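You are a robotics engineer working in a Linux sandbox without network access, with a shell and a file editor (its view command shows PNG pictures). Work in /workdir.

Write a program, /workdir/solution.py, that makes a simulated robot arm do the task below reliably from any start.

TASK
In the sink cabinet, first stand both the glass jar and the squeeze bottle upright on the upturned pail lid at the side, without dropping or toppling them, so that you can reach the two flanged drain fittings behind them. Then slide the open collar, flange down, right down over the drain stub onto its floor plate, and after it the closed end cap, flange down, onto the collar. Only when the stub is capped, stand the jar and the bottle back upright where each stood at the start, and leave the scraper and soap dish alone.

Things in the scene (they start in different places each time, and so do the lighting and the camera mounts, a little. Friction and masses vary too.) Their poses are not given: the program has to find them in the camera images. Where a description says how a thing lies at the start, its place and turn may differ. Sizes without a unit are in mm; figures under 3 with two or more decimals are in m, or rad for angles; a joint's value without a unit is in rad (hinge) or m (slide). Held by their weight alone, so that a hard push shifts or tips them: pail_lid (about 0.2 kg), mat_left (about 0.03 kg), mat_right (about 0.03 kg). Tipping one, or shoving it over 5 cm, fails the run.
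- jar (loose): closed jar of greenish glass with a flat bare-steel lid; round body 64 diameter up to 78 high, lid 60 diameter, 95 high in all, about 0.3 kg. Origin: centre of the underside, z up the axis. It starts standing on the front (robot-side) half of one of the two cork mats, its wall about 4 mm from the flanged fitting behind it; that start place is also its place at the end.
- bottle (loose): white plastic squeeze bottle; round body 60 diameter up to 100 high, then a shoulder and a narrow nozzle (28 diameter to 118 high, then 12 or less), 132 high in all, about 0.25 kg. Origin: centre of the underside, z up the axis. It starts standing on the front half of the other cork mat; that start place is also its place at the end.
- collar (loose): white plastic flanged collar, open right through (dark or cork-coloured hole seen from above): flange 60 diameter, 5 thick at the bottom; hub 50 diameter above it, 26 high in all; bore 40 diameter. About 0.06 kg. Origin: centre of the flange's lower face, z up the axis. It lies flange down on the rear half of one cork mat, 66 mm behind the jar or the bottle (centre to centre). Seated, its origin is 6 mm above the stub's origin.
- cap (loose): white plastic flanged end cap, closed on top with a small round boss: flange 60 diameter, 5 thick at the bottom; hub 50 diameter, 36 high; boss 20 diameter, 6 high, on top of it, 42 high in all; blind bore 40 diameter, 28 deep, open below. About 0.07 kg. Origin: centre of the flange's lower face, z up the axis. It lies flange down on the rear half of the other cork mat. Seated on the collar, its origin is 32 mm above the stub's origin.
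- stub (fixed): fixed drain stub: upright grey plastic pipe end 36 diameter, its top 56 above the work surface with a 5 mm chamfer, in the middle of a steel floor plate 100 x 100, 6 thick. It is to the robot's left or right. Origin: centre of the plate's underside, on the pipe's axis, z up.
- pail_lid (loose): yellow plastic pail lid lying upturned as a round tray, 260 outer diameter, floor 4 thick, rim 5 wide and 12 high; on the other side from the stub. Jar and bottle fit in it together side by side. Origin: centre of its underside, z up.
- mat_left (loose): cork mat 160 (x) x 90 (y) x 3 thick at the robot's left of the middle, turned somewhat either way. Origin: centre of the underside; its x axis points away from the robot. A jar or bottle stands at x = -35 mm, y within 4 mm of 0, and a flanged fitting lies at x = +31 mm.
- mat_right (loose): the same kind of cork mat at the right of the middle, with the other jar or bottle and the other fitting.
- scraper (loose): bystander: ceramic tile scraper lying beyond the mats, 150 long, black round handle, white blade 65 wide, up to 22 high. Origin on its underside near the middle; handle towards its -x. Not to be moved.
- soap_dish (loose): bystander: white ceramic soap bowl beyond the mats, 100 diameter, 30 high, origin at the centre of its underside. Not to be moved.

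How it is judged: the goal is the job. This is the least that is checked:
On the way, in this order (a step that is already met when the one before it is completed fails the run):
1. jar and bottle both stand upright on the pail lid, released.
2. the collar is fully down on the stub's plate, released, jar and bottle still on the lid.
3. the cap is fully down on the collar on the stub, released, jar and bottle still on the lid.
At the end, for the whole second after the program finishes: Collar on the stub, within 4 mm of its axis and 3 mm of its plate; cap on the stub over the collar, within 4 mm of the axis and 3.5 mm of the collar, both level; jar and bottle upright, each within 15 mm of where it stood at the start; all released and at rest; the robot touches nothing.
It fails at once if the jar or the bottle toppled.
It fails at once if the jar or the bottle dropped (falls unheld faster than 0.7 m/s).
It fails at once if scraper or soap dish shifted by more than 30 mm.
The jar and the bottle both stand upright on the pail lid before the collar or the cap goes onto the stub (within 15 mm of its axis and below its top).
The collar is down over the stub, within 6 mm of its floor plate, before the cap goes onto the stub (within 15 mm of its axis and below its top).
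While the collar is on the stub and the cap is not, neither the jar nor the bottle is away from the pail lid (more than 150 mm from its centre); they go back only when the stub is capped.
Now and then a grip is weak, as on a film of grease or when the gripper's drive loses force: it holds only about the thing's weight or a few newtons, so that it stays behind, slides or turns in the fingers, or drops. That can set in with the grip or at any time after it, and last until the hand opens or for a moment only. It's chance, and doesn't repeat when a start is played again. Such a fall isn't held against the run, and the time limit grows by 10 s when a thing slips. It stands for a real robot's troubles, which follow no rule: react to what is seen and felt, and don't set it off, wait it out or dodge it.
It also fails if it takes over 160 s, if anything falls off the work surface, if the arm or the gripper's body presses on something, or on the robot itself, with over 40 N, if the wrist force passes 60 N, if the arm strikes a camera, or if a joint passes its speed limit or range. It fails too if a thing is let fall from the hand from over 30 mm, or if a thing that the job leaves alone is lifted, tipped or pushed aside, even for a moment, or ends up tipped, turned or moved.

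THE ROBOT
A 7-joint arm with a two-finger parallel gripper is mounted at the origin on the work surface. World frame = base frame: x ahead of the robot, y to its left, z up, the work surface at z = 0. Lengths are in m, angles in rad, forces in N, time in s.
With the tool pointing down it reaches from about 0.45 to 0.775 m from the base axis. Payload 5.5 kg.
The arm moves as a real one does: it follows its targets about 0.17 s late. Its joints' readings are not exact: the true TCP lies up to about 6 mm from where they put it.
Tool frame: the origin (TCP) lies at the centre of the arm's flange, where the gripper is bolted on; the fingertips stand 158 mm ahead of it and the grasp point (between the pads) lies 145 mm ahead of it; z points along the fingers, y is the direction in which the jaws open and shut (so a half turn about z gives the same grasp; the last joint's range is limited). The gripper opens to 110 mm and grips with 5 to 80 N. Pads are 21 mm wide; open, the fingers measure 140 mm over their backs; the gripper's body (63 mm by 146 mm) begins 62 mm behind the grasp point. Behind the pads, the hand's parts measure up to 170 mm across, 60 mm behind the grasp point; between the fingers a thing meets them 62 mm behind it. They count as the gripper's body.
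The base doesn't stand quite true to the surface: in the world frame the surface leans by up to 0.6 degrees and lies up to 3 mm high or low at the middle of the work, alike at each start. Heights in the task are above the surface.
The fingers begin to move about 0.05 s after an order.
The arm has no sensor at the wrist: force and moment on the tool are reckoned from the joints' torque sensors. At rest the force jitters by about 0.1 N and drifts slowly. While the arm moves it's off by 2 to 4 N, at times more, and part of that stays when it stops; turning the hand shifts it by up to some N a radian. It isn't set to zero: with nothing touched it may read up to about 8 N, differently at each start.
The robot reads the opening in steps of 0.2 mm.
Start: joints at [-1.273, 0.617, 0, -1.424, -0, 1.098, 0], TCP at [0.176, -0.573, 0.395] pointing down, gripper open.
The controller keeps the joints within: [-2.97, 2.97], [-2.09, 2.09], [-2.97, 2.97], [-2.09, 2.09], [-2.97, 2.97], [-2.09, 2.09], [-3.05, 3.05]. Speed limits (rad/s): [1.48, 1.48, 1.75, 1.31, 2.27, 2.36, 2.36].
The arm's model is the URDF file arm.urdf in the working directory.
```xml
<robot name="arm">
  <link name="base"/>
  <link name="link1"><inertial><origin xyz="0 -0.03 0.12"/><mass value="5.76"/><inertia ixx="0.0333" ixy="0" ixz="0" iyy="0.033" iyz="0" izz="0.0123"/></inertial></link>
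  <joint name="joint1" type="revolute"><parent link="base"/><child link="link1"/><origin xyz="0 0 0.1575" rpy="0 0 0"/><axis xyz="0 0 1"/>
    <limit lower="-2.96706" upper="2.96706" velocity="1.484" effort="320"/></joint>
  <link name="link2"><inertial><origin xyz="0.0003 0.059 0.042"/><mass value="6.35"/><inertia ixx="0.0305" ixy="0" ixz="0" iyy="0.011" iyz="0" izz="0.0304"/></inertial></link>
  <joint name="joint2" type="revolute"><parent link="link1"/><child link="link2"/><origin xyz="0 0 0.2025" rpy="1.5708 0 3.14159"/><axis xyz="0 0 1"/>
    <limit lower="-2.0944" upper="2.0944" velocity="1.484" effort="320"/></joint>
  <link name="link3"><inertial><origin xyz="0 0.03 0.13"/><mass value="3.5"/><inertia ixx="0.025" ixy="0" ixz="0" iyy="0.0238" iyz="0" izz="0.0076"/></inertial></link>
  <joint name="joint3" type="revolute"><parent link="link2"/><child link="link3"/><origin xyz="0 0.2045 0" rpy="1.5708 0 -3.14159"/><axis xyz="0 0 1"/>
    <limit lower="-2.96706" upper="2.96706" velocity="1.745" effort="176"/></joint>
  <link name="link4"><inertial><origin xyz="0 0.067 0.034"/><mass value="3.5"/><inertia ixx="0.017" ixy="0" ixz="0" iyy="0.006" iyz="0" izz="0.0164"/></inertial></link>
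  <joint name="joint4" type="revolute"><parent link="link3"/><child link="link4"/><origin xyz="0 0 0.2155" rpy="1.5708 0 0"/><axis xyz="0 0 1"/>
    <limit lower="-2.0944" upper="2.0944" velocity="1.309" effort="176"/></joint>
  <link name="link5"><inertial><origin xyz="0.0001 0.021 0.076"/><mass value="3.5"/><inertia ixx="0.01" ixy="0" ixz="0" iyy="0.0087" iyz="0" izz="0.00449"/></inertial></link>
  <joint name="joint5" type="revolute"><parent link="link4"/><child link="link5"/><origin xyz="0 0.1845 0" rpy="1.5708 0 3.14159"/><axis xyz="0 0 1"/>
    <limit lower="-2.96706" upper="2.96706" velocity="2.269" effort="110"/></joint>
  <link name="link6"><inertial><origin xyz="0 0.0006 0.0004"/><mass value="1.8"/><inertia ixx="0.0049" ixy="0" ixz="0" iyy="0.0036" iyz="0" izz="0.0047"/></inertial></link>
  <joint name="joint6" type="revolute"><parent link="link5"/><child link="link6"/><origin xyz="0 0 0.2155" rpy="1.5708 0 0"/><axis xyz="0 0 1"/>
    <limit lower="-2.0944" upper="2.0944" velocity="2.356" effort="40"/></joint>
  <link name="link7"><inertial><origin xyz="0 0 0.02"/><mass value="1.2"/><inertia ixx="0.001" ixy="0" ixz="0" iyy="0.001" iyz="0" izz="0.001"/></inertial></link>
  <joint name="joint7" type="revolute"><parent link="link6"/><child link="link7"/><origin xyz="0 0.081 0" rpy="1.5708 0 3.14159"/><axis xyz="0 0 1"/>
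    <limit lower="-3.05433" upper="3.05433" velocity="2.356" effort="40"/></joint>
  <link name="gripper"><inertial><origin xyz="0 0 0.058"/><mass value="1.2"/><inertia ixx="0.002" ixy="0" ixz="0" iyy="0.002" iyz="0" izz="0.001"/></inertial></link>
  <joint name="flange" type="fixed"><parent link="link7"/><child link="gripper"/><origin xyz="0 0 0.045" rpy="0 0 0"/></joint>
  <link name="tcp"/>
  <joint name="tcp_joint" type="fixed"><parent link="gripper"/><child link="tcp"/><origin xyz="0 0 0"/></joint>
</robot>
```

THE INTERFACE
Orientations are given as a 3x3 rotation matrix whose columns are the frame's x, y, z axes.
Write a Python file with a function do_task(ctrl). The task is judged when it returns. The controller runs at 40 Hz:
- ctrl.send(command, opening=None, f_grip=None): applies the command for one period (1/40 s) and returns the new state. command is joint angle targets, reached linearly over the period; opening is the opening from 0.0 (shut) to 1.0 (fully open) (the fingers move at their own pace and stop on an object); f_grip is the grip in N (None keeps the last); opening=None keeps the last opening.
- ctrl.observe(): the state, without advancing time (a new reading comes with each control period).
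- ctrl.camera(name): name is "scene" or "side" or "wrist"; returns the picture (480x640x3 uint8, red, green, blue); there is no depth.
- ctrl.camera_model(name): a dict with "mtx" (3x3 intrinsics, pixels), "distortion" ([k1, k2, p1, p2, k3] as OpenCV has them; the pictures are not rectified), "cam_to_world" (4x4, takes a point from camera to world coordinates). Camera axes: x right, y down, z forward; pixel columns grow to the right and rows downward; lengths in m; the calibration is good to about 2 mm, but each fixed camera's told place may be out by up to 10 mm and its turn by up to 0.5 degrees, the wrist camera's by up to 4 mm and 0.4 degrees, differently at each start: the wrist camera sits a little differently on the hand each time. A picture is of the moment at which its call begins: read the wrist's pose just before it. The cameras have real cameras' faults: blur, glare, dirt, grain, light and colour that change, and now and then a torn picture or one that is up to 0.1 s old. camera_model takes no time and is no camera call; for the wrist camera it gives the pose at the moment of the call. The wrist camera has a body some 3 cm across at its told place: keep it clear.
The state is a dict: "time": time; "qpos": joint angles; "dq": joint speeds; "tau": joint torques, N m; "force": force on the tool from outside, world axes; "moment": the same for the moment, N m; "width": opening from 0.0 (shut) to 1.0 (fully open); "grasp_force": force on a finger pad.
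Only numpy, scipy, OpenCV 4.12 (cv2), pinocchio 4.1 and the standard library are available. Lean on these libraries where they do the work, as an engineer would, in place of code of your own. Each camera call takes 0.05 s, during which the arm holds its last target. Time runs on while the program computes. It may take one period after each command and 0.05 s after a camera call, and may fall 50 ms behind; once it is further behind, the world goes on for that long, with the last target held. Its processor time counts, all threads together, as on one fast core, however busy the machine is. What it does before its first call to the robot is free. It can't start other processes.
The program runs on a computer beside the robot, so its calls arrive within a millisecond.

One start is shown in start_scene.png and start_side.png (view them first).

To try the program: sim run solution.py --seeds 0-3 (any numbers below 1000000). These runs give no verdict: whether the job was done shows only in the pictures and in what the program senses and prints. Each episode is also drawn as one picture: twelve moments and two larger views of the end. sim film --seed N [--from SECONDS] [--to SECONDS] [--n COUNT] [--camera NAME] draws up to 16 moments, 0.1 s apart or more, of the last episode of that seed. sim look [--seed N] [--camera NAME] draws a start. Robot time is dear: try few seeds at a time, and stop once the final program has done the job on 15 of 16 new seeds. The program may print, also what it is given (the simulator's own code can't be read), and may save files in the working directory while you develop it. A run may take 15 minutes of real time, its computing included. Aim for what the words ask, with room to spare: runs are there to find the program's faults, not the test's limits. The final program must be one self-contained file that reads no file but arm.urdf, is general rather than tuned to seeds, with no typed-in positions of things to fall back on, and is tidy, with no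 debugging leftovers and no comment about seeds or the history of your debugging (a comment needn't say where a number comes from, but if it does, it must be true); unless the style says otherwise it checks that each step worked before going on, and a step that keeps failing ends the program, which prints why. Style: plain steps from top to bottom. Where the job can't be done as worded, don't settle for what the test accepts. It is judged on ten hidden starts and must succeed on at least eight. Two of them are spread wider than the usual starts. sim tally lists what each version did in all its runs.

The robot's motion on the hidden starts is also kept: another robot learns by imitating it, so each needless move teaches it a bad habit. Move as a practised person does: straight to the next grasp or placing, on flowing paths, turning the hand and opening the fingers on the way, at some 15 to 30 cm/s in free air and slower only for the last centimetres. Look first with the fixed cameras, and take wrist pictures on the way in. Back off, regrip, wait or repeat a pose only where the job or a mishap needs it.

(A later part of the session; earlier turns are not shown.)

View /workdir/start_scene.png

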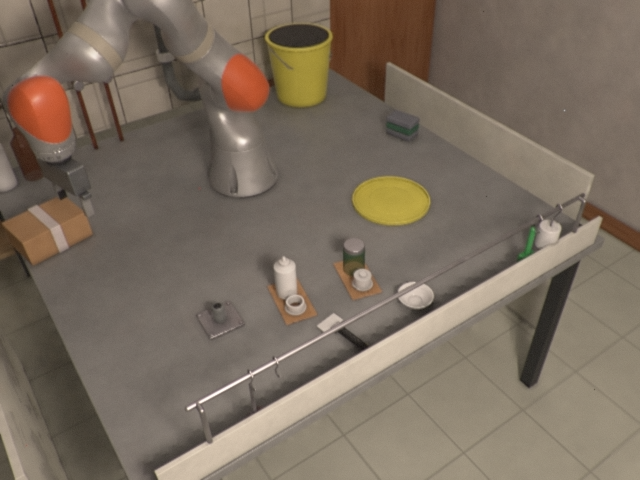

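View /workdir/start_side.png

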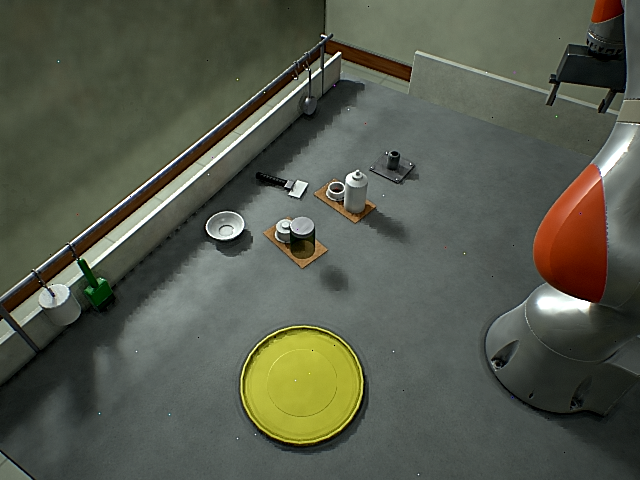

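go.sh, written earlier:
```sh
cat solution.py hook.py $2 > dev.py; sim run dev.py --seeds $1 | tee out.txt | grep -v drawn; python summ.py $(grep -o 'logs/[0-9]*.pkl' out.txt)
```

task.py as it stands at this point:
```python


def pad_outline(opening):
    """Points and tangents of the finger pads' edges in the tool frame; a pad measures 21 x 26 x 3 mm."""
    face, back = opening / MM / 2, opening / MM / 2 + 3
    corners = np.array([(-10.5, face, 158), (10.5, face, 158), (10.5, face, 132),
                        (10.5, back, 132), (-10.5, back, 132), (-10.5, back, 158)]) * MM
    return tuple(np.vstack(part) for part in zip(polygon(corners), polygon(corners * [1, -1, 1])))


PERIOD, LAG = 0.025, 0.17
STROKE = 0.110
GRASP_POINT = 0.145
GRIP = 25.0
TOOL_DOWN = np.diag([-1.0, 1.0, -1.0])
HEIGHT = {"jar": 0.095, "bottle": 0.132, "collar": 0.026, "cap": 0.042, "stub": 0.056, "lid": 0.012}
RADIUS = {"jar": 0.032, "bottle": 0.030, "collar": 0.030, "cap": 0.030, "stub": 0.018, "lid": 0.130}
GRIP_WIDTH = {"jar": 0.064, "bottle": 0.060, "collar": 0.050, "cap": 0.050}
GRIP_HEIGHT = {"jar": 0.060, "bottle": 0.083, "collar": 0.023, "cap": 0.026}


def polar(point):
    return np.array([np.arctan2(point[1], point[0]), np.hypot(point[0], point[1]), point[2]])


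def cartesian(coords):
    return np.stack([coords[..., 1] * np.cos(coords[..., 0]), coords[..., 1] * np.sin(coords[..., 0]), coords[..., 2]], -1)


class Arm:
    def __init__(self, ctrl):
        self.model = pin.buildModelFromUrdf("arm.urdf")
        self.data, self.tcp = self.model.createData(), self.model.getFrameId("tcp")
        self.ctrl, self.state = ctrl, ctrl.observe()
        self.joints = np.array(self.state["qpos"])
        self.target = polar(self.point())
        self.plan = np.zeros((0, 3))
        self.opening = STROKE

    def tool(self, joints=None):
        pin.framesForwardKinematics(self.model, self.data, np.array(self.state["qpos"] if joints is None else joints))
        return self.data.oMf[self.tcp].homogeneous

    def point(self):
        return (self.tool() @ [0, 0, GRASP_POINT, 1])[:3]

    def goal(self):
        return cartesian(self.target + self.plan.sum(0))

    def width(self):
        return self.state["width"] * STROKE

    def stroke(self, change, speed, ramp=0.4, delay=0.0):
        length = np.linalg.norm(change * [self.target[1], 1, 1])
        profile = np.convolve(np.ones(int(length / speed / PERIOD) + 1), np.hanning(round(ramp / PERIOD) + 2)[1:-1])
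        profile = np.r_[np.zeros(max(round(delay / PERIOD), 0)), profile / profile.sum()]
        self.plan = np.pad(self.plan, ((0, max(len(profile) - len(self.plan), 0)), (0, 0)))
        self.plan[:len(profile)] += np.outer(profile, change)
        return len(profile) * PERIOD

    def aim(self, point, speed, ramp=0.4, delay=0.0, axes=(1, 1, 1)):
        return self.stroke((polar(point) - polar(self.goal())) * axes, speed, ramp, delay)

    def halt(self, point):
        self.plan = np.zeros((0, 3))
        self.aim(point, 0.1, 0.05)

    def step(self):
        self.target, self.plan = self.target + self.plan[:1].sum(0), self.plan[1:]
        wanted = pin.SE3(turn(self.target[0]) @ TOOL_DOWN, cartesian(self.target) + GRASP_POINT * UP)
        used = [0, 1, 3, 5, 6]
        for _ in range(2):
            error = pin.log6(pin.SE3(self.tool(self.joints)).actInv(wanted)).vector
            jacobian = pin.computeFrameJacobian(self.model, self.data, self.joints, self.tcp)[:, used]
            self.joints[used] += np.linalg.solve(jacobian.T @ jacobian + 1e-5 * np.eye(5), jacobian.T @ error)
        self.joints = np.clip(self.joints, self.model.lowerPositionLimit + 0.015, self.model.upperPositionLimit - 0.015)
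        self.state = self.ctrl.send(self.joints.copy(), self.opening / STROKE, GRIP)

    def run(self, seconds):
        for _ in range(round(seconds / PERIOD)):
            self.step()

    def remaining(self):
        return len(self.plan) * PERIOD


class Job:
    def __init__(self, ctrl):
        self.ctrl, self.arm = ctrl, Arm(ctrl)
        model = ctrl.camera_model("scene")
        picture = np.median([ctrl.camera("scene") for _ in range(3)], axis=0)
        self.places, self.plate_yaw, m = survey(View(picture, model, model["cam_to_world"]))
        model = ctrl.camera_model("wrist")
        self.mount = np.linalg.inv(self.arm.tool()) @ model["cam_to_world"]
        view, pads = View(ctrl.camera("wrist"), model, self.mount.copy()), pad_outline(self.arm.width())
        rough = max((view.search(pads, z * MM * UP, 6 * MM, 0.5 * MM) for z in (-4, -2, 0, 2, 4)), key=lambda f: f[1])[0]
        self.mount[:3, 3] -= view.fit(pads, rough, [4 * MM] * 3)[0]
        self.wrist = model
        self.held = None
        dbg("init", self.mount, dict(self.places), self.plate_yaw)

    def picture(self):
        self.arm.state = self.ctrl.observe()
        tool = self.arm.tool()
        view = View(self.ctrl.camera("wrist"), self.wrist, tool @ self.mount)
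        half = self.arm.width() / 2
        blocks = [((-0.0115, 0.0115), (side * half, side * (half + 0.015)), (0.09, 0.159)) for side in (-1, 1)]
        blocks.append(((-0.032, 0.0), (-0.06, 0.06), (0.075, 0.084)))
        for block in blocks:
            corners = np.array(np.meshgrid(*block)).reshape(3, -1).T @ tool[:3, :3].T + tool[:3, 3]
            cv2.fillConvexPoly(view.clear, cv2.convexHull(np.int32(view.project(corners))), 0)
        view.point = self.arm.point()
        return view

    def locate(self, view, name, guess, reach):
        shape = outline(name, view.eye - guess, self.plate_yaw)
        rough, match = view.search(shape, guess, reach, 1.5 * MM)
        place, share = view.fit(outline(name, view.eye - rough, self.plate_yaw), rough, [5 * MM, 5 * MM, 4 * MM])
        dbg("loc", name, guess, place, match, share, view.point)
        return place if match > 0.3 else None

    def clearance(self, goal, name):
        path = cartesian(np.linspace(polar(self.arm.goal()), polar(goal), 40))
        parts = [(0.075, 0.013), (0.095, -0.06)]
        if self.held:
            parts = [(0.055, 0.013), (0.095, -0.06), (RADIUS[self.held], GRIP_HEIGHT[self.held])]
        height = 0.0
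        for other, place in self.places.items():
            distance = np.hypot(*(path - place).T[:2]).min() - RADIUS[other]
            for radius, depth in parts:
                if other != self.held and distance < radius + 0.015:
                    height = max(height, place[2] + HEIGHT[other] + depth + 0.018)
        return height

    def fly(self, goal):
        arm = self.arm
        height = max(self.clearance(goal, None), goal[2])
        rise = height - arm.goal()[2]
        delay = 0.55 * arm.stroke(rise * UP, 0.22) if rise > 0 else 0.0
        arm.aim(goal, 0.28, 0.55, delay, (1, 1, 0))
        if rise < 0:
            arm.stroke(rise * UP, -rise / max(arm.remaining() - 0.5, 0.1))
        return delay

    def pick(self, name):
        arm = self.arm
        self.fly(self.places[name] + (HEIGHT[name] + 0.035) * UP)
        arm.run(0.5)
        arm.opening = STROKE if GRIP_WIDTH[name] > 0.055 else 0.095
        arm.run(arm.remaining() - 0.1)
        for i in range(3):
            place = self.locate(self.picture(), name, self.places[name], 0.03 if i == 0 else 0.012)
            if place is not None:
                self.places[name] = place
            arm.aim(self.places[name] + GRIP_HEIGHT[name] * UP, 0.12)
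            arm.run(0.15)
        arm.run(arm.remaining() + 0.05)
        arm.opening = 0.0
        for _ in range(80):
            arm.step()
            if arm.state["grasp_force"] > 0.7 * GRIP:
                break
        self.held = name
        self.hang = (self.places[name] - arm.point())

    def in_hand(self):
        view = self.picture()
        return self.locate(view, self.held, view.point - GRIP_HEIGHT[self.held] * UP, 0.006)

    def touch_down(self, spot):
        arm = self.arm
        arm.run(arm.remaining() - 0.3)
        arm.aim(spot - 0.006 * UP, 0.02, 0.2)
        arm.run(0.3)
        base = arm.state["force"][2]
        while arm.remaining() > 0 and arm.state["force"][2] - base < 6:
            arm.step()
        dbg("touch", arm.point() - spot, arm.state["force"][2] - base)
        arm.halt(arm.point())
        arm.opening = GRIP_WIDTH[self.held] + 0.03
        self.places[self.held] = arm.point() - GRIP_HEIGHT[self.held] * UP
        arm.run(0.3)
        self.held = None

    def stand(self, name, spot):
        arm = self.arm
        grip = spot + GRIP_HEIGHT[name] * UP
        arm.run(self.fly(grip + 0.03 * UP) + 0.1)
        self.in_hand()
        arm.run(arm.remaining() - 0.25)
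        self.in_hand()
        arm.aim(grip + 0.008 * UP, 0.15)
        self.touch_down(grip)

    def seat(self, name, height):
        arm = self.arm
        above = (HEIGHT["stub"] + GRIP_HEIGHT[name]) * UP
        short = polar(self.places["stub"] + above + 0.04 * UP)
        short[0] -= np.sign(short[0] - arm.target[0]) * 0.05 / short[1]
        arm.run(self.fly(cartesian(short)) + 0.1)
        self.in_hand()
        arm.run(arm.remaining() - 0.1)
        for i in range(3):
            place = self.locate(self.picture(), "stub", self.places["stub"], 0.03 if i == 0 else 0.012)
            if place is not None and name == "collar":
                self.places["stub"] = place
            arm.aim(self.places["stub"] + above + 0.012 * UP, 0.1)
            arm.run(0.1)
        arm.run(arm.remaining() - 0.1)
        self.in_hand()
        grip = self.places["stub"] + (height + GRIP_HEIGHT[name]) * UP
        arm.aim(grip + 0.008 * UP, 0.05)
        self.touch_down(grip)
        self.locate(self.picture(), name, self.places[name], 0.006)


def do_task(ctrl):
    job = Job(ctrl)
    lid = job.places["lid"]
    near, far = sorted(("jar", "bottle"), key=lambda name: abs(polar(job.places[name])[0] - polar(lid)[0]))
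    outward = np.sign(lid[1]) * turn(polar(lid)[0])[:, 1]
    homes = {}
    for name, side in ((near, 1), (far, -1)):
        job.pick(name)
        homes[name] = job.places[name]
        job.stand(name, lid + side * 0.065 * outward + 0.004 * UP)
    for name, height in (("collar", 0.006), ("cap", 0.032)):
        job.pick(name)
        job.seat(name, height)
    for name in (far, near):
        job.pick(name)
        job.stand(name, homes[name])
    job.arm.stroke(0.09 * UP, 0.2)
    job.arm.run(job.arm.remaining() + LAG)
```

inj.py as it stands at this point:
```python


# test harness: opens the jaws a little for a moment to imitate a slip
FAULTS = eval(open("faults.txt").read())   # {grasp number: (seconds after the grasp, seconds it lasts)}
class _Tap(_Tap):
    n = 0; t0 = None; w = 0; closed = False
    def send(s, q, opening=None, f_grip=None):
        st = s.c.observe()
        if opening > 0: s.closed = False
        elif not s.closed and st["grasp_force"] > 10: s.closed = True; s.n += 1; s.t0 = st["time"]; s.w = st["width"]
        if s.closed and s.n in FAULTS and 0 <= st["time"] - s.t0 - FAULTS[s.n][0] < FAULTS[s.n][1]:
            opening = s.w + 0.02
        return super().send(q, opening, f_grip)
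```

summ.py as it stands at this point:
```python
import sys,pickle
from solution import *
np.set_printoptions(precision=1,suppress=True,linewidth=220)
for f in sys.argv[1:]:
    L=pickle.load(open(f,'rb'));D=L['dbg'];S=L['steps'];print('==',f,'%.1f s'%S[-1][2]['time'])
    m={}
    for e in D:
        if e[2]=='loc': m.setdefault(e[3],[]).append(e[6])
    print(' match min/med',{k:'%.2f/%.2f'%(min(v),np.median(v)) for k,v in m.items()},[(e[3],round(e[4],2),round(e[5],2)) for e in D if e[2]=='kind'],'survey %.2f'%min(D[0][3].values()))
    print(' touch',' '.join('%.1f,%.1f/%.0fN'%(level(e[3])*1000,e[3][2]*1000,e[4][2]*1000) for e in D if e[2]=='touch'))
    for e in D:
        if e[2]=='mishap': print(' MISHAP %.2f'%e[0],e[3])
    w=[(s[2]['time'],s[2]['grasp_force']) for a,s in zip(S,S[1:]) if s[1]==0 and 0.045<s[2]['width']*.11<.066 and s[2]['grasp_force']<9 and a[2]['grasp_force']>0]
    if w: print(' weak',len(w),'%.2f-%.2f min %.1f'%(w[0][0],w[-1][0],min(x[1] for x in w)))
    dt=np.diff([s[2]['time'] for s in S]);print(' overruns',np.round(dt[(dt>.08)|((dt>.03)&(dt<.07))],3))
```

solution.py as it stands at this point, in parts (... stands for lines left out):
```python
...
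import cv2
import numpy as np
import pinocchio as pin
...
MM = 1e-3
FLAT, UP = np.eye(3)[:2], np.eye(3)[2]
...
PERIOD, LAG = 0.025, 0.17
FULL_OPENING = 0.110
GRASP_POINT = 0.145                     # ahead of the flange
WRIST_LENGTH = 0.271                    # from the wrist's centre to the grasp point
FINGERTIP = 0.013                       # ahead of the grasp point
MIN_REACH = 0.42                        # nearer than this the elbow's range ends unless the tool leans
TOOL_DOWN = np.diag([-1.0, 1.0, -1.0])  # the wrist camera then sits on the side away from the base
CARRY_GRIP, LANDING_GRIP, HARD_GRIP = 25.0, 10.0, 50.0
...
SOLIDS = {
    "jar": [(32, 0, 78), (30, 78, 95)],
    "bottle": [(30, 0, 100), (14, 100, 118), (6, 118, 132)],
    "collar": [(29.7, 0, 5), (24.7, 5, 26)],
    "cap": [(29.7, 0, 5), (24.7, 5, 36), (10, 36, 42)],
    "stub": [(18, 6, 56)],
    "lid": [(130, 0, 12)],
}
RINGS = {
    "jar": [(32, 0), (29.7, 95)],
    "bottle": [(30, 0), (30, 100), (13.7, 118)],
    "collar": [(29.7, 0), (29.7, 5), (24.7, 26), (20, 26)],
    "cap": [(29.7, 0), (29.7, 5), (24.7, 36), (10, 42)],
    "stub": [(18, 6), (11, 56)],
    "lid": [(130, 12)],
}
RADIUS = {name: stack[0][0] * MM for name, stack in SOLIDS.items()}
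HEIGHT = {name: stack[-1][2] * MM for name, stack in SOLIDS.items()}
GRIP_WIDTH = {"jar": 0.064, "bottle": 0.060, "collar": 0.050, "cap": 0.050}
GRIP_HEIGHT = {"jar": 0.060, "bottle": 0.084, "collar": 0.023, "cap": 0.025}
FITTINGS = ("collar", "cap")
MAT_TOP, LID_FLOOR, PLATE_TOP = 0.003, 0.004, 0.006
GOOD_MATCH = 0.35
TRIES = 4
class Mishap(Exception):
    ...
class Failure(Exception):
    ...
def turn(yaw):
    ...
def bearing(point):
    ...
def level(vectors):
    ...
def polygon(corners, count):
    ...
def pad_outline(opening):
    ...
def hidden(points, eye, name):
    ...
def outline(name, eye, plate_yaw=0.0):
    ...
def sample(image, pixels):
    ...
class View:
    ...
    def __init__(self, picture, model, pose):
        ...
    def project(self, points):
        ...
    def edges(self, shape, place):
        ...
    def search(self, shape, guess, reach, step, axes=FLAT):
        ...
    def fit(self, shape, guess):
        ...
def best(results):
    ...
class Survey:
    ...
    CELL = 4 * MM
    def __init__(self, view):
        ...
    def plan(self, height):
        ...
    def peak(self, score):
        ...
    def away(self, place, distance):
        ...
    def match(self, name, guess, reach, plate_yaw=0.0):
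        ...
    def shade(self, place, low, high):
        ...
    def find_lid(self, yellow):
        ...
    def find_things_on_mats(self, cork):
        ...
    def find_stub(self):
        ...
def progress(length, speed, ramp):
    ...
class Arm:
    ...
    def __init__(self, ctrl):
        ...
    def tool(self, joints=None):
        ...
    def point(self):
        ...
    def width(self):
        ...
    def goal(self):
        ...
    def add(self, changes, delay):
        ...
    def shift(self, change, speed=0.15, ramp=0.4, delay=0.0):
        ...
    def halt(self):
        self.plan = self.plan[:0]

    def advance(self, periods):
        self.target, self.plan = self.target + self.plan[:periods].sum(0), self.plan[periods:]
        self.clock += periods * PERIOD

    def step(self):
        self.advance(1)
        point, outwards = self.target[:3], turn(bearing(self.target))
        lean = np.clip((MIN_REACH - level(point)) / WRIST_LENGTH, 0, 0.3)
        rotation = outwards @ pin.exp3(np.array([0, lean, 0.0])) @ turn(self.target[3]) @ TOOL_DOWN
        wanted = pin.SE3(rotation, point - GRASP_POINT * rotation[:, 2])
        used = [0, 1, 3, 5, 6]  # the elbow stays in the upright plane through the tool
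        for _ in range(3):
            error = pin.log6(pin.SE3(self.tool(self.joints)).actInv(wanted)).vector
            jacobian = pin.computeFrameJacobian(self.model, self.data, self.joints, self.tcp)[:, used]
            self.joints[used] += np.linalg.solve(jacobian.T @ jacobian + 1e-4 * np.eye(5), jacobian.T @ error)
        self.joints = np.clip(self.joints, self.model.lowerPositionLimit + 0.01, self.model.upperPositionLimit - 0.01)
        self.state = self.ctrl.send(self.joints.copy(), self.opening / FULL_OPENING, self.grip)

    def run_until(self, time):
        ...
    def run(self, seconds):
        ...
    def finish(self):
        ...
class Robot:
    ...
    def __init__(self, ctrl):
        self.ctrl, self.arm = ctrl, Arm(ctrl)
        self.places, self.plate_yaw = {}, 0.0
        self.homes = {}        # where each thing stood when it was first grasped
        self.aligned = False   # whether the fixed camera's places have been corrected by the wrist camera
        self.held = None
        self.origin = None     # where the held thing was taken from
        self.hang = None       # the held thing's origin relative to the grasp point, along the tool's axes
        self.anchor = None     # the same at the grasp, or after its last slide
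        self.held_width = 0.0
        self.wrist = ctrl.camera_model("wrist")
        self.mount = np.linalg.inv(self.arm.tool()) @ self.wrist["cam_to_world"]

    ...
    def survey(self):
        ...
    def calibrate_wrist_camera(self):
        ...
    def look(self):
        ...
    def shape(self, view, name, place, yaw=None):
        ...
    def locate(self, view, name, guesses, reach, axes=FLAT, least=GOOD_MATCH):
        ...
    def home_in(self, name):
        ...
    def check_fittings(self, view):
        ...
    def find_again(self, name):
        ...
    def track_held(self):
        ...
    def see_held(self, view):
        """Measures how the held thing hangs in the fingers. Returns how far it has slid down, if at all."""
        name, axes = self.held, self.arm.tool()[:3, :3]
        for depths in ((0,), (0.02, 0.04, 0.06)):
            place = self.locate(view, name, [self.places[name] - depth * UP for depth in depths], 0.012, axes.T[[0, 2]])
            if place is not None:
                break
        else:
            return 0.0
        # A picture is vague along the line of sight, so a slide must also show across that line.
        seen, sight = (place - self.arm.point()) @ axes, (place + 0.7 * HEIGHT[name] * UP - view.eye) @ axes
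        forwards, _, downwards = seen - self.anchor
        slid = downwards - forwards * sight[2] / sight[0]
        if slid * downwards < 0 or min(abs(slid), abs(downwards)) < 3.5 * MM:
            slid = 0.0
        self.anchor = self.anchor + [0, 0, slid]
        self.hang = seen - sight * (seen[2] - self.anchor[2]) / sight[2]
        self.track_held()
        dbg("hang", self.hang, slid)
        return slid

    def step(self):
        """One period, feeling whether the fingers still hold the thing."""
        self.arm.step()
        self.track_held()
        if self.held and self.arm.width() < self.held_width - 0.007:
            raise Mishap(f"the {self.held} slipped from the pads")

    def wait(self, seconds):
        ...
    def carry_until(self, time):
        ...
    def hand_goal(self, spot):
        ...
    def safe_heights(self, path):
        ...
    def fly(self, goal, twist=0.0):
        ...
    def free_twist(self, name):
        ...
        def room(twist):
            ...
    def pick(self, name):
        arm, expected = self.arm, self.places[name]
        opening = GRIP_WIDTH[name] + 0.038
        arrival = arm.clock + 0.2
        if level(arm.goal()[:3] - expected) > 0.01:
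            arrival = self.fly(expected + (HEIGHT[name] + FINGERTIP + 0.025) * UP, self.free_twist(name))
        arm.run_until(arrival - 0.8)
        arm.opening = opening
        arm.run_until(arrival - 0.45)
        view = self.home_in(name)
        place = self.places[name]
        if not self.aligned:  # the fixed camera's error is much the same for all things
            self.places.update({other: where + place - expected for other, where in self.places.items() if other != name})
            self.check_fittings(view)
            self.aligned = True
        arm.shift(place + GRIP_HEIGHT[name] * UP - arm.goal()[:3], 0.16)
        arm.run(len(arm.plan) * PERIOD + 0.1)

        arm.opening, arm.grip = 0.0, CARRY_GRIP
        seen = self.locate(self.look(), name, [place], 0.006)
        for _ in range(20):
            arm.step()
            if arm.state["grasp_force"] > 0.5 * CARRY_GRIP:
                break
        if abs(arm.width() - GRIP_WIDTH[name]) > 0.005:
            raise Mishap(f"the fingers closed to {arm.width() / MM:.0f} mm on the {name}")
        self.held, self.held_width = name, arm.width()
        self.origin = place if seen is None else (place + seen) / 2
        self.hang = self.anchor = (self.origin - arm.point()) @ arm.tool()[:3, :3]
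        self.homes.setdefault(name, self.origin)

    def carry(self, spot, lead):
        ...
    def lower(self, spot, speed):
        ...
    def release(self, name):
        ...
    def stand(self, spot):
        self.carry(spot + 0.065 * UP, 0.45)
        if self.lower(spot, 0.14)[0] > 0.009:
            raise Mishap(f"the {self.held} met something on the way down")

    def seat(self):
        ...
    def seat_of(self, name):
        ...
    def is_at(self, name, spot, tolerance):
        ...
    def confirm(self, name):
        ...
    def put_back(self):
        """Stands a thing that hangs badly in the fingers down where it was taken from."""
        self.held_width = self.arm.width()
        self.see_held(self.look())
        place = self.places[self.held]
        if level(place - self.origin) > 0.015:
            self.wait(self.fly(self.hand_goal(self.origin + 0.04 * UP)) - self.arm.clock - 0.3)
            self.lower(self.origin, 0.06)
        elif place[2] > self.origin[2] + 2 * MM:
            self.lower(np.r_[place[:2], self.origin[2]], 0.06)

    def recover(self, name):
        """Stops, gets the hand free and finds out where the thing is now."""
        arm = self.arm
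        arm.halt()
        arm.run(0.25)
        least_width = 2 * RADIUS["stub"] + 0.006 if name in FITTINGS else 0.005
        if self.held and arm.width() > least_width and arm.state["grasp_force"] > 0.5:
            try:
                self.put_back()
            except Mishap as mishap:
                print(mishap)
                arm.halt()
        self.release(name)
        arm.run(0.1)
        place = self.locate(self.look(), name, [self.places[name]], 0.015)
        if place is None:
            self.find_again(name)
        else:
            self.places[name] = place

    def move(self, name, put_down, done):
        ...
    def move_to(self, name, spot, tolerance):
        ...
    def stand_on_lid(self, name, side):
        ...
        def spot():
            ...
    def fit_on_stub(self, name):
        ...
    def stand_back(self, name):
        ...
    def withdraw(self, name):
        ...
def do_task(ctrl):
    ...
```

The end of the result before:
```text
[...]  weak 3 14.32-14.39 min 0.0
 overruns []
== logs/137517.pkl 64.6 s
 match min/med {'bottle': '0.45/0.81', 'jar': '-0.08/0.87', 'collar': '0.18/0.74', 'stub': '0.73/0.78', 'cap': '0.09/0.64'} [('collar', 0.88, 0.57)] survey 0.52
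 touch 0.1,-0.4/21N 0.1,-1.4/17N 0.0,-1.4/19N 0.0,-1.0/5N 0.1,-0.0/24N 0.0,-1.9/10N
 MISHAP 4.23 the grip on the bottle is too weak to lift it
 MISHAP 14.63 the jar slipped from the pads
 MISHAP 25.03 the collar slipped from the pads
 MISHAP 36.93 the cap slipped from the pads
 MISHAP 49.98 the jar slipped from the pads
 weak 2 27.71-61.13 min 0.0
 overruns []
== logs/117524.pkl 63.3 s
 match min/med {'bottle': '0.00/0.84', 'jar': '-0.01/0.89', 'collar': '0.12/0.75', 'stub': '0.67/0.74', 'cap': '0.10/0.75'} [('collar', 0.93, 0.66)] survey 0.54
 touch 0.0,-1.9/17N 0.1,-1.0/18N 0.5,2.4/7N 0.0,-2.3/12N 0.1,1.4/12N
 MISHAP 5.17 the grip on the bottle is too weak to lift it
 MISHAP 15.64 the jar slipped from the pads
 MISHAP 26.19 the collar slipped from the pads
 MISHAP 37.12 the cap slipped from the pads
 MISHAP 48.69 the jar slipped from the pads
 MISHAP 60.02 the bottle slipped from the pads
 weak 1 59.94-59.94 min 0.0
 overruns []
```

```bash
cd /workdir; sim film --seed 8 --from 14 --to 15.6 --n 12 --camera wrist;  sim film --seed 10 --from 59.7 --to 61.2 --n 12 --camera side; python an.py logs/137517.pkl 36.6-37.2| cut -c1-150 | awk '($1>25 && $1<30)||($1>36&&$1<44)||$1>60'
```

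```text
picture: /workdir/pics/part_0_8.png
picture: /workdir/pics/part_1_10.png
{'lid': array([ 344., -390.,    0.]), 'jar': array([599.4,  39.7,   3. ]), 'bottle': array([ 527.4, -116.3,    3. ]), 'collar': array([ 590., -128.,  
25.03 mishap the collar slipped from the pads
25.56 #39 collar [553.5   3.8  74.9] d [15.9 -2.8  0.6] m 0.18 s 0.30 rel [ 28.7 -44.  -22.5] v 0.003
26.21 #40 collar [546.1 -29.2  -5.6] d [-1.5 -1.9 -3.7] m 0.87 s 0.30 rel [  18.5  -76.6 -103. ] v 0.000
26.68 #41 collar [546.  -29.1  -5.5] d [-0.1  0.1  0.1] m 0.84 s 0.30 rel [ 16.6 -62.9 -94.9] v 0.140
26.78 #42 collar [545.7 -28.8  -5.6] d [-0.2  0.3 -0.2] m 0.83 s 0.30 rel [ 13.6 -46.9 -88. ] v 0.174
27.61 #43 collar [545.7 -27.3  -3.3] d [-0.   1.5  2.3] m 0.75 s 0.30 rel [ -0.    1.4 -22.2] v 0.016
28.13 #44 collar [546.3 -28.9   5. ] d [ 0.8 -0.9  0.2] m 0.78 s 0.30 rel [  0.8  -0.1 -21.9] v 0.107
28.13 hang [-0.6 -0.1 22.1] 0.0
28.26 #45 collar [547.  -29.   23.4] d [ 0.6 -0.1  0.8] m 0.74 s 0.30 rel [  1.2  -0.2 -21.3] v 0.160
28.26 hang [-0.7 -0.2 22.1] 0.0
28.91 #46 collar [523.8  32.1  74.3] d [ 0.4 -0.   0.2] m 0.68 s 0.30 rel [  1.1  -0.2 -21.9] v 0.244
28.91 hang [-1.  -0.2 22.1] 0.0
29.48 #47 collar [471.7 169.   75.5] d [0.5 0.2 1.2] m 0.62 s 0.30 rel [  1.5  -0.2 -20.8] v 0.256
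29.48 hang [-0.8 -0.2 22.1] 0.0
36.11 #56 cap [667.5  21.4   8.1] d [ 0.2 -0.1  0.5] m 0.83 s 0.30 rel [ -0.3  -0.1 -25.1] v 0.104
36.11 hang [ 0.6 -0.1 25.6] 0.0
36.23 #57 cap [667.   21.2  24.4] d [-0.3 -0.1 -0.6] m 0.78 s 0.30 rel [ -0.9  -0.2 -26.2] v 0.155
36.23 hang [ 0.5 -0.2 25.6] 0.0
36.88 #58 cap [639.9  75.1  62. ] d [ 11.8   1.9 -13.4] m 0.19 s 0.30 rel [ 11.4   0.3 -39. ] v 0.244
36.88 #58 cap [634.1  72.1   6.6] d [  6.   -1.2 -48.7] m 0.59 s 0.30 rel [  5.3  -2.1 -94.4] v 0.244
36.88 hang [  0.4  -2.5 108.8] 0.08314137986335686
36.93 mishap the cap slipped from the pads
37.46 #59 cap [600.9  81.9 -11.7] d [-12.3  -9.4  -4.1] m 0.09 s 0.30 rel [   3.5  -45.3 -113.2] v 0.003
38.11 #60 cap [649.3  78.3  -4.9] d [ 0.1 -0.9 -3.5] m 0.75 s 0.30 rel [  50.3  -59.2 -106.4] v 0.000
38.56 #61 cap [649.3  78.7  -3.3] d [-0.   0.4  1.6] m 0.74 s 0.30 rel [  43.5  -49.7 -100.1] v 0.124
38.66 #62 cap [649.6  79.2  -0.6] d [0.4 0.5 2.7] m 0.70 s 0.30 rel [ 34.5 -37.2 -92.7] v 0.166
39.53 #63 cap [649.1  79.1  -2.1] d [-0.5 -0.1 -1.5] m 0.59 s 0.30 rel [ -0.4  -0.  -28. ] v 0.016
40.06 #64 cap [644.   78.5  -3.6] d [ -5.2  -0.6 -11.3] m 0.64 s 0.30 rel [ -5.5  -0.  -37.3] v 0.104
40.06 hang [-1.9  0.3 26. ] 0.0
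40.18 #65 cap [644.4  78.5  13.8] d [ -7.1  -1.3 -11.2] m 0.59 s 0.30 rel [ -5.4  -0.1 -37.2] v 0.155
40.18 hang [-1.9  0.2 26. ] 0.0
40.76 #66 cap [614.9 114.7  66. ] d [-6.  -1.5 -9.1] m 0.56 s 0.30 rel [ -4.2  -0.1 -35.1] v 0.230
40.76 hang [-1.7  0.2 26. ] 0.0
41.28 #67 cap [527.6 214.3  63.4] d [ -6.9  -3.1 -12.1] m 0.64 s 0.30 rel [ -5.8  -0.1 -38.1] v 0.257
41.28 hang [ 0.2  0.1 29.5] 0.00350968537125455
41.78 #68 cap [448.5 312.9  75.3] d [-0.5 -1.3  0. ] m 0.52 s 0.30 rel [ -1.4  -0.7 -29.5] v 0.258
41.78 hang [ 1.5 -0.7 29.5] 0.0
41.86 #69 stub [389.4 382.   -4.6] d [-0.5 -0.1 -0.1] m 0.83 s 0.29 rel [  -5.7   70.3 -109.5] v 0.255
41.96 #70 stub [389.7 382.   -4.3] d [ 0.3 -0.   0.3] m 0.83 s 0.30 rel [  -1.9   46.3 -109.3] v 0.215
42.08 #71 cap [402.4 363.9  73.5] d [-1.4 -0.7 -2. ] m 0.61 s 0.30 rel [ -3.   -0.2 -31.5] v 0.156
42.08 hang [ 1.7 -0.1 29.5] 0.0
42.08 #71 stub [389.9 381.9  -4.8] d [ 0.2 -0.1 -0.5] m 0.77 s 0.29 rel [  -0.1   21.6 -109.8] v 0.156
43.46 touch [-0. -0. -1.] [-1.  -1.2  5. ]
43.63 #72 cap [391.1 382.   27.4] d [1.2 0.  2.2] m 0.68 s 0.29 rel [ -0.8  -0.9 -26.6] v 0.007
60.43 #93 bottle [ 294.5 -436.8    7.7] d [-0.6 -0.7  1.7] m 0.82 s 0.30 rel [  0.1   0.1 -81.1] v 0.101
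60.43 hang [ 1.   0.1 82.9] 0.0
60.56 #94 bottle [ 294.7 -437.    24.2] d [ 0.7 -1.   1.6] m 0.81 s 0.29 rel [  0.2   0.1 -81.3] v 0.149
60.56 hang [ 0.9  0.1 82.9] 0.0
61.11 #95 bottle [ 319.6 -403.1   63.1] d [ 0.7 -0.5  1. ] m 0.77 s 0.29 rel [ -0.1   0.3 -81.9] v 0.221
61.11 hang [ 0.8  0.3 82.9] 0.0
61.61 #96 bottle [ 395.7 -302.6   42.2] d [  2.4  -0.4 -20.2] m 0.45 s 0.30 rel [   1.3    1.4 -103.1] v 0.256
61.61 hang [  0.    1.3 105.4] 0.02251324621644792
62.08 #97 bottle [ 465.7 -203.3   47.2] d [-0.9  0.2 -9.1] m 0.51 s 0.30 rel [  -0.9    1.2 -114.5] v 0.263
62.08 hang [  0.    1.2 112.9] 0.007553957596563195
63.33 touch [-0.   0.  -1.9] [-0.4  2.2 10.2]
63.51 #98 bottle [ 526.  -119.7   -3.6] d [-0.6  0.6  0.8] m 0.85 s 0.29 rel [  -0.8    1.6 -111.5] v 0.007
36.608 [638.5  59.8 101.2] [657.1  35.7  99.2] [-1.7  1.1 -2. ] 49.1 25.0 0.0
36.633 [634.6  64.7 101.2] [654.7  39.   99.7] [-1.8  1.  -2.3] 49.1 25.0 0.0
36.658 [630.8  69.8 101.2] [652.   42.5 100. ] [-2.6  1.6 -2.8] 49.1 25.0 0.4663710407239819
36.683 [626.9  74.9 101.2] [649.1  46.3 100.3] [-2.7  1.5 -3.7] 49.1 25.0 0.4663710407239819
36.708 [622.9  79.9 101.2] [646.   50.5 100.5] [-3.   2.  -3.1] 50.0 0.0 0.4663710407239819
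36.733 [619.   85.  101.2] [642.8  54.8 100.6] [-3.5  2.2 -2.8] 50.5 0.0 0.4663710407239819
36.758 [615.1  90.1 101.2] [639.4  59.3 100.8] [-2.9  1.5 -2.4] 50.7 0.0 0.4663710407239819
36.783 [611.2  95.2 101.2] [635.9  63.9 100.9] [-2.4  1.6 -2.6] 51.0 0.0 0.4663710407239819
36.808 [607.3 100.3 101.2] [632.3  68.7 100.9] [-2.7  1.1 -2.2] 51.2 0.0 0.4663710407239819
36.833 [599.5 110.4 101.2] [628.6  73.5 101. ] [-1.6  1.7 -1.2] 51.2 0.0 0.0
36.908 [591.7 120.6 101.2] [616.9  88.9 101.1] [-2.9  5.2 -1.9] 42.3 0.0 0.0
36.933 [587.7 125.7 101.5] [613.2  93.8 101.1] [-2.8  3.4 -2.2] 34.3 0.0 0.0
36.958 [587.7 125.7 101.5] [609.6  98.4 101.1] [-2.8  1.4 -2. ] 25.4 0.0 0.0
36.983 [587.7 125.7 101.5] [605.9 103.2 101.2] [-3.4  3.4 -1.8] 16.0 0.0 0.0
37.008 [587.7 125.7 101.5] [602.4 107.7 101.2] [-4.1  5.5 -2. ] 9.4 0.0 0.0
37.033 [587.7 125.7 101.5] [599.4 111.7 101.3] [-5.   6.3 -1.8] 5.6 0.0 0.0
37.058 [587.7 125.7 101.5] [596.8 114.9 101.3] [-4.5  5.5 -1.2] 3.3 0.0 0.0
37.083 [587.7 125.7 101.5] [594.8 117.5 101.4] [-4.9  5.7 -1.5] 1.9 0.0 0.0
37.108 [587.7 125.7 101.5] [593.2 119.4 101.4] [-4.5  5.3 -1.1] 1.2 0.0 0.0
37.133 [587.7 125.7 101.5] [591.9 121.  101.4] [-4.5  4.7 -0.8] 0.7 0.0 0.0
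37.158 [587.7 125.7 101.5] [591.  122.1 101.5] [-4.5  4.5 -0.5] 0.5 0.0 0.0
37.183 [587.7 125.7 101.5] [590.2 123.  101.5] [-4.   3.9 -0.5] 0.5 0.0 0.0
```

View /workdir/pics/part_0_8.png

View /workdir/pics/part_1_10.png

View /workdir/pics/w3.png

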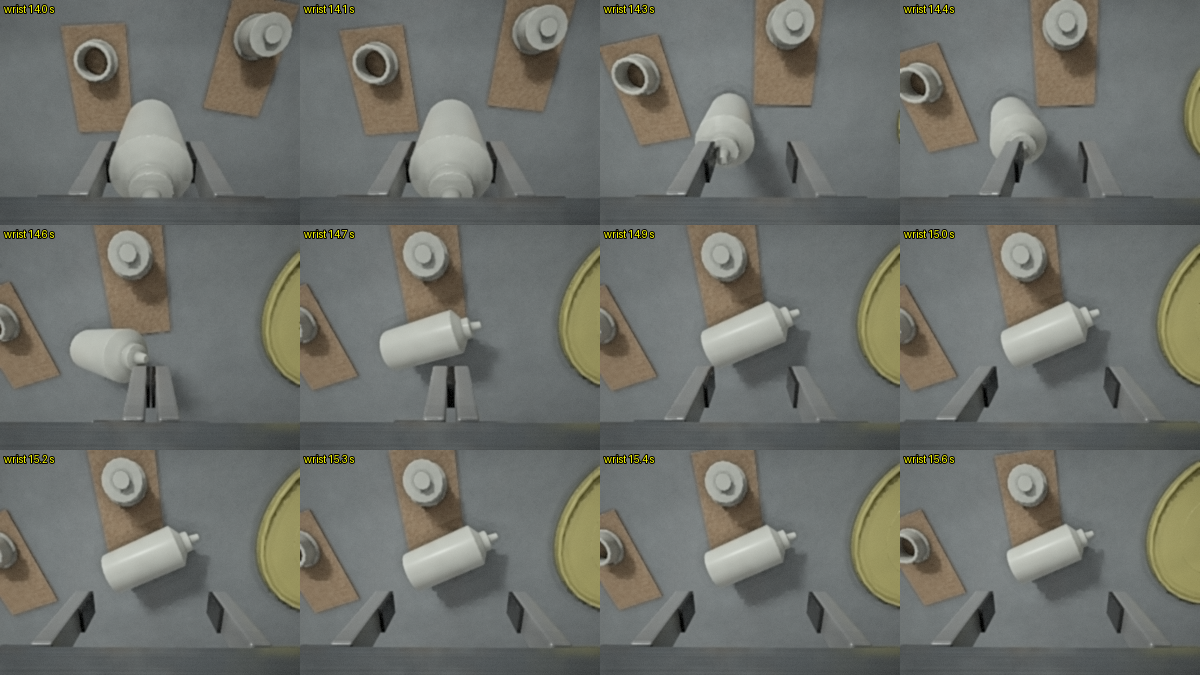

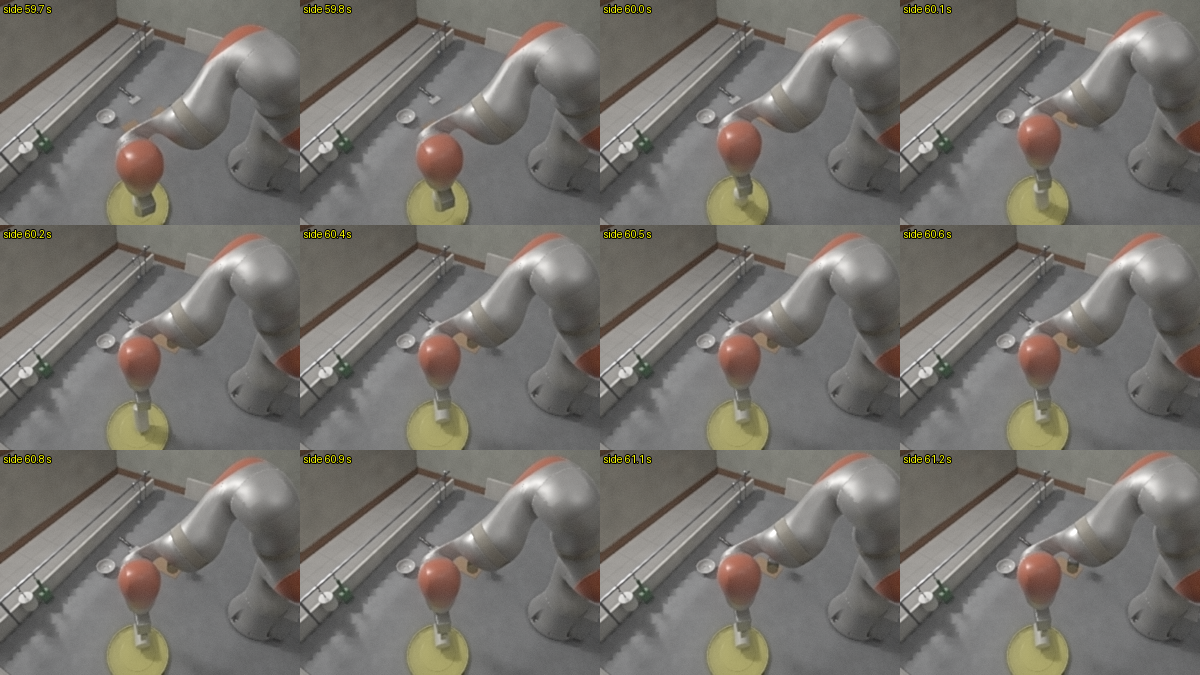

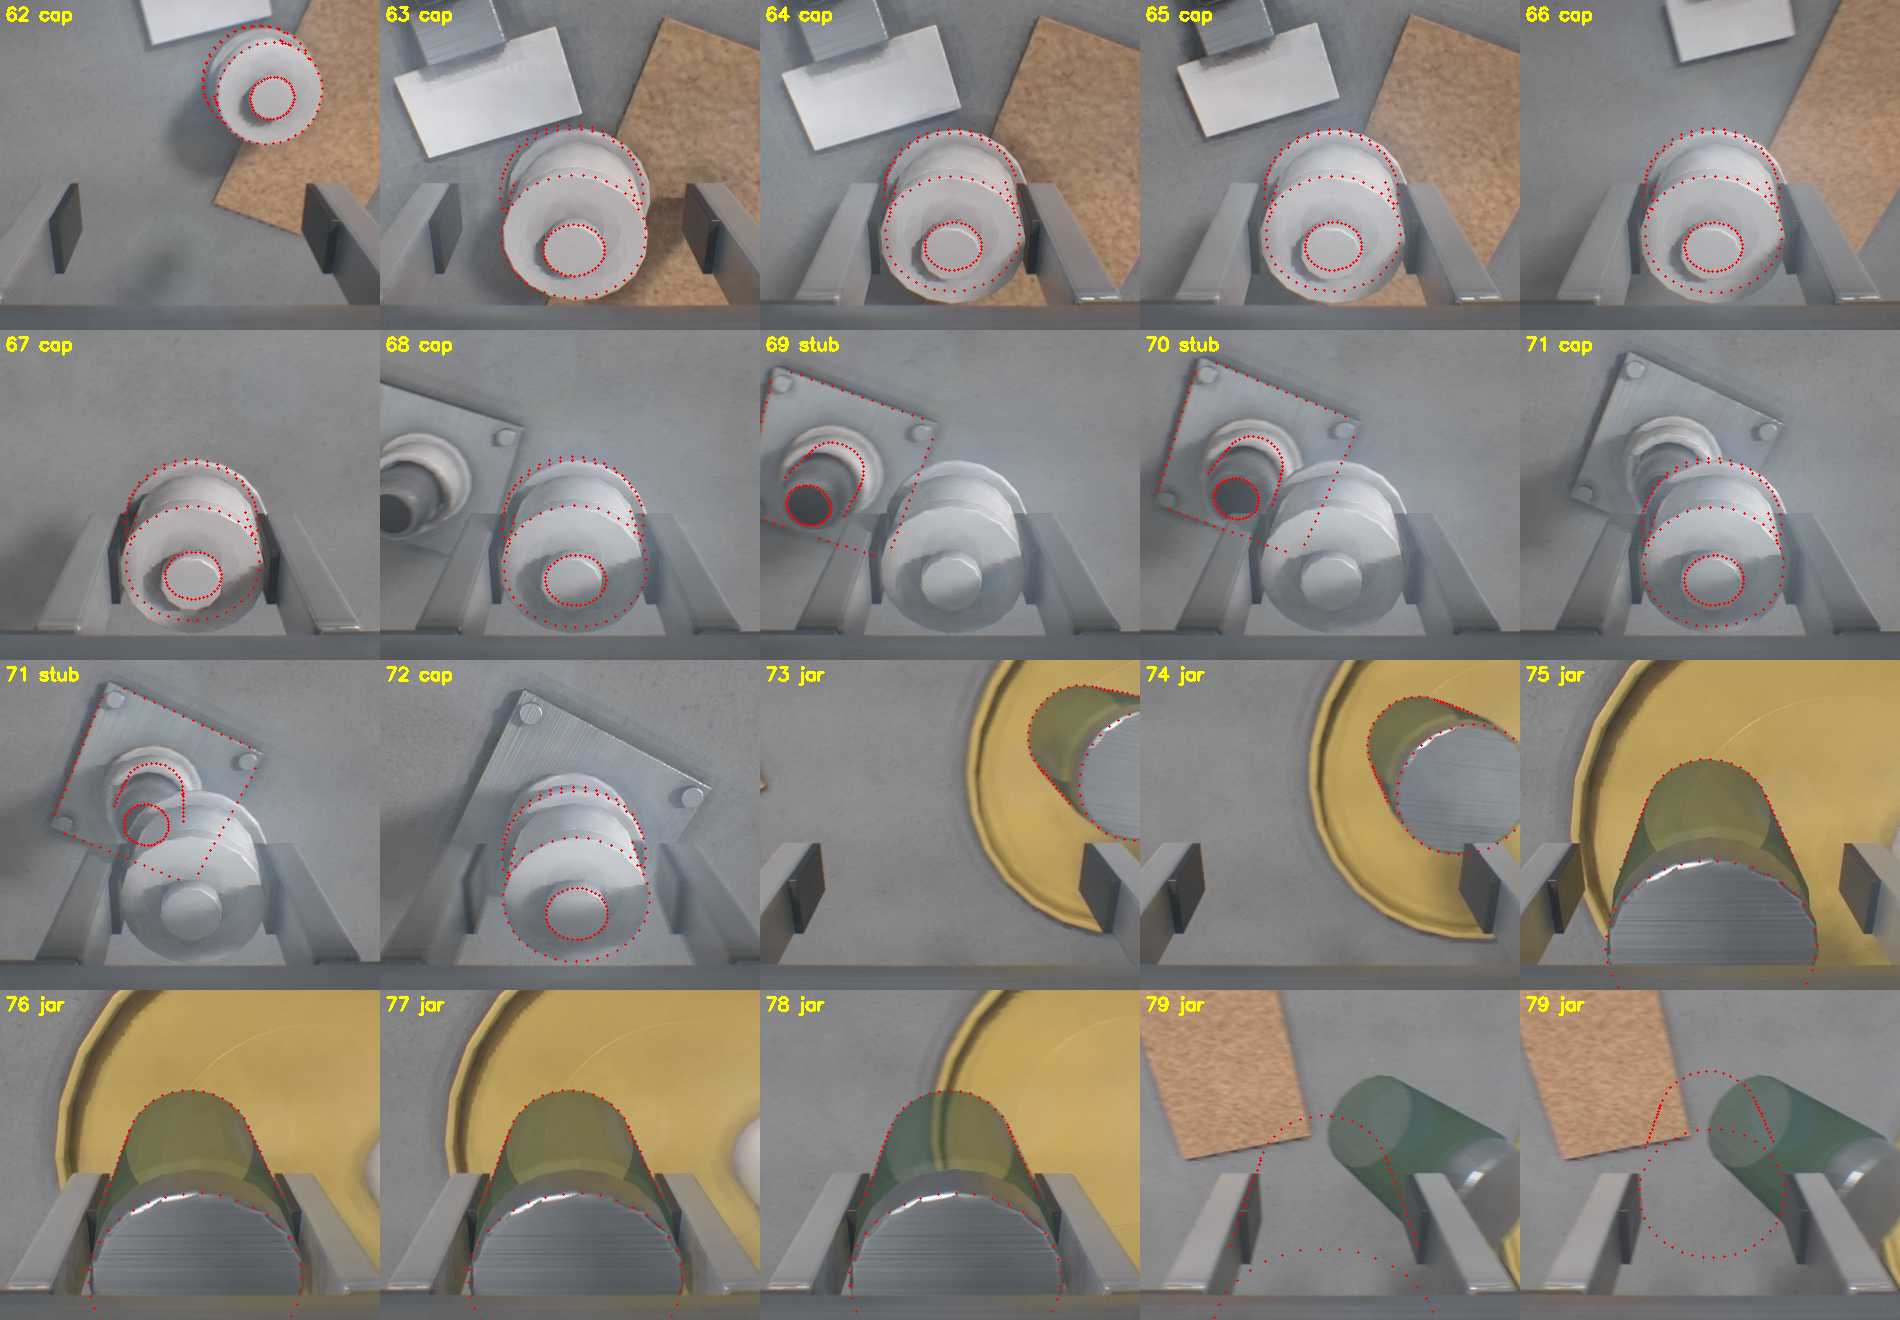

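```bash
cd /workdir; python - <<'E'
exec(open('ed.py').read())
rep('''        arm.opening, arm.grip = 0.0, CARRY_GRIP
''','''        # Not right shut: should the thing slip, the fingers mustn't snap at its top and throw it over.
        arm.opening, arm.grip = GRIP_WIDTH[name] - 0.012, CARRY_GRIP
''')
rep("if self.held and self.arm.width() < self.held_width - 0.007:","if self.held and not self.gripping(self.held):")
rep('''    def step(self):
        """One period, feeling''','''    def gripping(self, name):
        return abs(self.arm.width() - GRIP_WIDTH[name]) < 0.007

    def step(self):
        """One period, feeling''')
rep("        self.held_width = 0.0\n","")
rep("        self.held_width = self.arm.width()\n","")
rep("self.held, self.held_width = name, arm.width()","self.held = name")
rep("if abs(arm.width() - GRIP_WIDTH[name]) > 0.005:","if not self.gripping(name):")
between("        least_width =","            try:\n                self.put_back","        if self.held and self.gripping(name):\n")
rep("(0.02, 0.04, 0.06)","(0.018, 0.036)")
rep("spot + 0.065 * UP","spot + 0.075 * UP")
save()
s=open('inj.py').read().replace("if opening > 0: s.closed","if opening > 0.7: s.closed");open('inj.py','w').write(s)
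s=open('summ.py').read().replace("s[1]==0 and","s[1]<.6 and");open('summ.py','w').write(s)
E
echo "{2:(1.2,0.25),4:(0.95,0.2),7:(1.0,0.06),9:(1.4,0.25)}" > faults.txt; bash go.sh 8-8 inj.py; python an.py logs/447593.pkl 3.6-4.3 | sed -n '/^$/,$p'
```

```text
seed 8: ran (61.1 s, 0.17 s of it while the program computed)
  peaks (forces smoothed over 0.04 s; joint_speed as a share of its limit): {'wrist_N': 17.08, 'joint_speed': 0.42}
  printed:
    the bottle slipped from the pads
    the collar slid 46 mm in the fingers
    the collar slipped from the pads
    the bottle slid 19 mm in the fingers
    the bottle slipped from the pads
    the jar slipped from the pads
    stopped: the jar is nowhere to be seen standing upright
    logs/447593.pkl
1 run
== logs/447593.pkl 59.6 s
 match min/med {'jar': '0.12/0.83', 'bottle': '0.17/0.86', 'collar': '0.14/0.75', 'stub': '0.74/0.84', 'cap': '0.74/0.78'} [('cap', 0.81, 0.52)] survey 0.43
 touch 0.1,0.8/17N 0.1,2.0/22N 0.0,-1.0/7N 0.0,0.8/9N 0.1,-0.0/16N
 MISHAP 13.03 the bottle slipped from the pads
 MISHAP 24.20 the collar slipped from the pads
 MISHAP 44.27 the bottle slipped from the pads
 MISHAP 56.25 the jar slipped from the pads
 weak 9 12.72-56.12 min 0.0
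 overruns []

3.625 [ 519.9 -146.1   54.5] [ 520.4 -146.3   66. ] [ 6.  -0.6  0.8] 102.0 0.0 0.9272727272727274
3.650 [ 519.9 -146.1   54.3] [ 520.3 -146.2   63.8] [ 6.6 -0.5  1.3] 102.0 0.0 0.9272727272727274
3.675 [ 519.9 -146.1   54.2] [ 520.1 -146.2   61.8] [ 6.8 -0.4  1. ] 102.0 0.0 0.9272727272727274
3.700 [ 519.9 -146.1   54.2] [ 520.  -146.1   60.2] [ 7.  -0.2  1.1] 102.0 0.0 0.9272727272727274
3.725 [ 519.9 -146.1   54.2] [ 520.  -146.1   58.8] [ 7.1 -0.3  1.4] 102.0 0.0 0.9272727272727274
3.750 [ 519.9 -146.1   54.2] [ 519.9 -146.1   57.8] [ 7.2 -0.3  1.3] 102.0 0.0 0.9272727272727274
3.775 [ 519.9 -146.1   54.2] [ 519.9 -146.1   56.9] [ 7.  -0.2  1.8] 102.0 0.0 0.9272727272727274
3.800 [ 519.9 -146.1   54.2] [ 519.9 -146.1   56.3] [ 7.3 -0.   2. ] 102.0 0.0 0.9272727272727274
3.825 [ 519.9 -146.1   54.2] [ 519.9 -146.1   55.8] [ 7.1 -0.1  1.9] 102.0 0.0 0.4727272727272728
3.900 [ 519.9 -146.1   54.2] [ 519.9 -146.1   54.9] [6.9 0.1 2.2] 93.0 0.0 0.4727272727272728
3.925 [ 519.9 -146.1   54.2] [ 519.9 -146.1   54.7] [7.  0.1 2.3] 85.0 0.0 0.4727272727272728
3.950 [ 519.9 -146.1   54.2] [ 519.9 -146.1   54.6] [7.1 0.1 2.4] 76.1 0.0 0.4727272727272728
3.975 [ 519.9 -146.1   54.2] [ 519.9 -146.1   54.5] [7.  0.1 2.4] 67.0 0.0 0.4727272727272728
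4.000 [ 519.9 -146.1   54.2] [ 519.9 -146.1   54.4] [ 6.3 -0.   7.1] 63.4 25.0 0.4727272727272728
4.025 [ 519.9 -146.1   54.2] [ 519.9 -146.1   54.4] [5.5 0.1 8.9] 63.4 25.0 0.4727272727272728
4.050 [ 519.9 -146.1   54.3] [ 519.9 -146.1   54.4] [5.3 0.4 9.5] 63.4 25.0 0.4727272727272728
4.075 [ 519.9 -146.1   54.6] [ 519.9 -146.1   54.4] [ 5.   0.4 10. ] 63.4 25.0 0.4727272727272728
4.100 [ 519.9 -146.1   55.1] [ 519.9 -146.1   54.4] [5.2 0.4 9.3] 63.4 25.0 0.4727272727272728
4.125 [ 519.9 -146.1   56. ] [ 519.9 -146.1   54.5] [5.7 0.3 6.6] 63.4 25.0 0.4727272727272728
4.150 [ 519.9 -146.1   57.3] [ 519.9 -146.1   54.5] [ 6.8 -0.1  0.4] 63.4 25.0 0.4727272727272728
4.175 [ 519.9 -146.1   59.2] [ 519.8 -146.    54.6] [ 6.8 -0.1 -2.8] 63.4 25.0 0.4727272727272728
4.200 [ 519.9 -146.1   61.7] [ 519.8 -146.    54.9] [ 6.9 -0.1 -3.1] 63.4 25.0 0.4727272727272728
4.225 [ 519.9 -146.1   64.8] [ 519.7 -146.    55.5] [ 6.9  0.1 -3.4] 63.4 25.0 0.4727272727272728
4.250 [ 519.9 -146.1   68.4] [ 519.7 -146.    56.3] [ 7.   0.1 -4.1] 63.4 25.0 0.4727272727272728
4.275 [ 519.9 -146.1   72.4] [ 519.6 -146.    57.6] [ 7.4  0.3 -4.6] 63.4 25.0 0.4727272727272728
```

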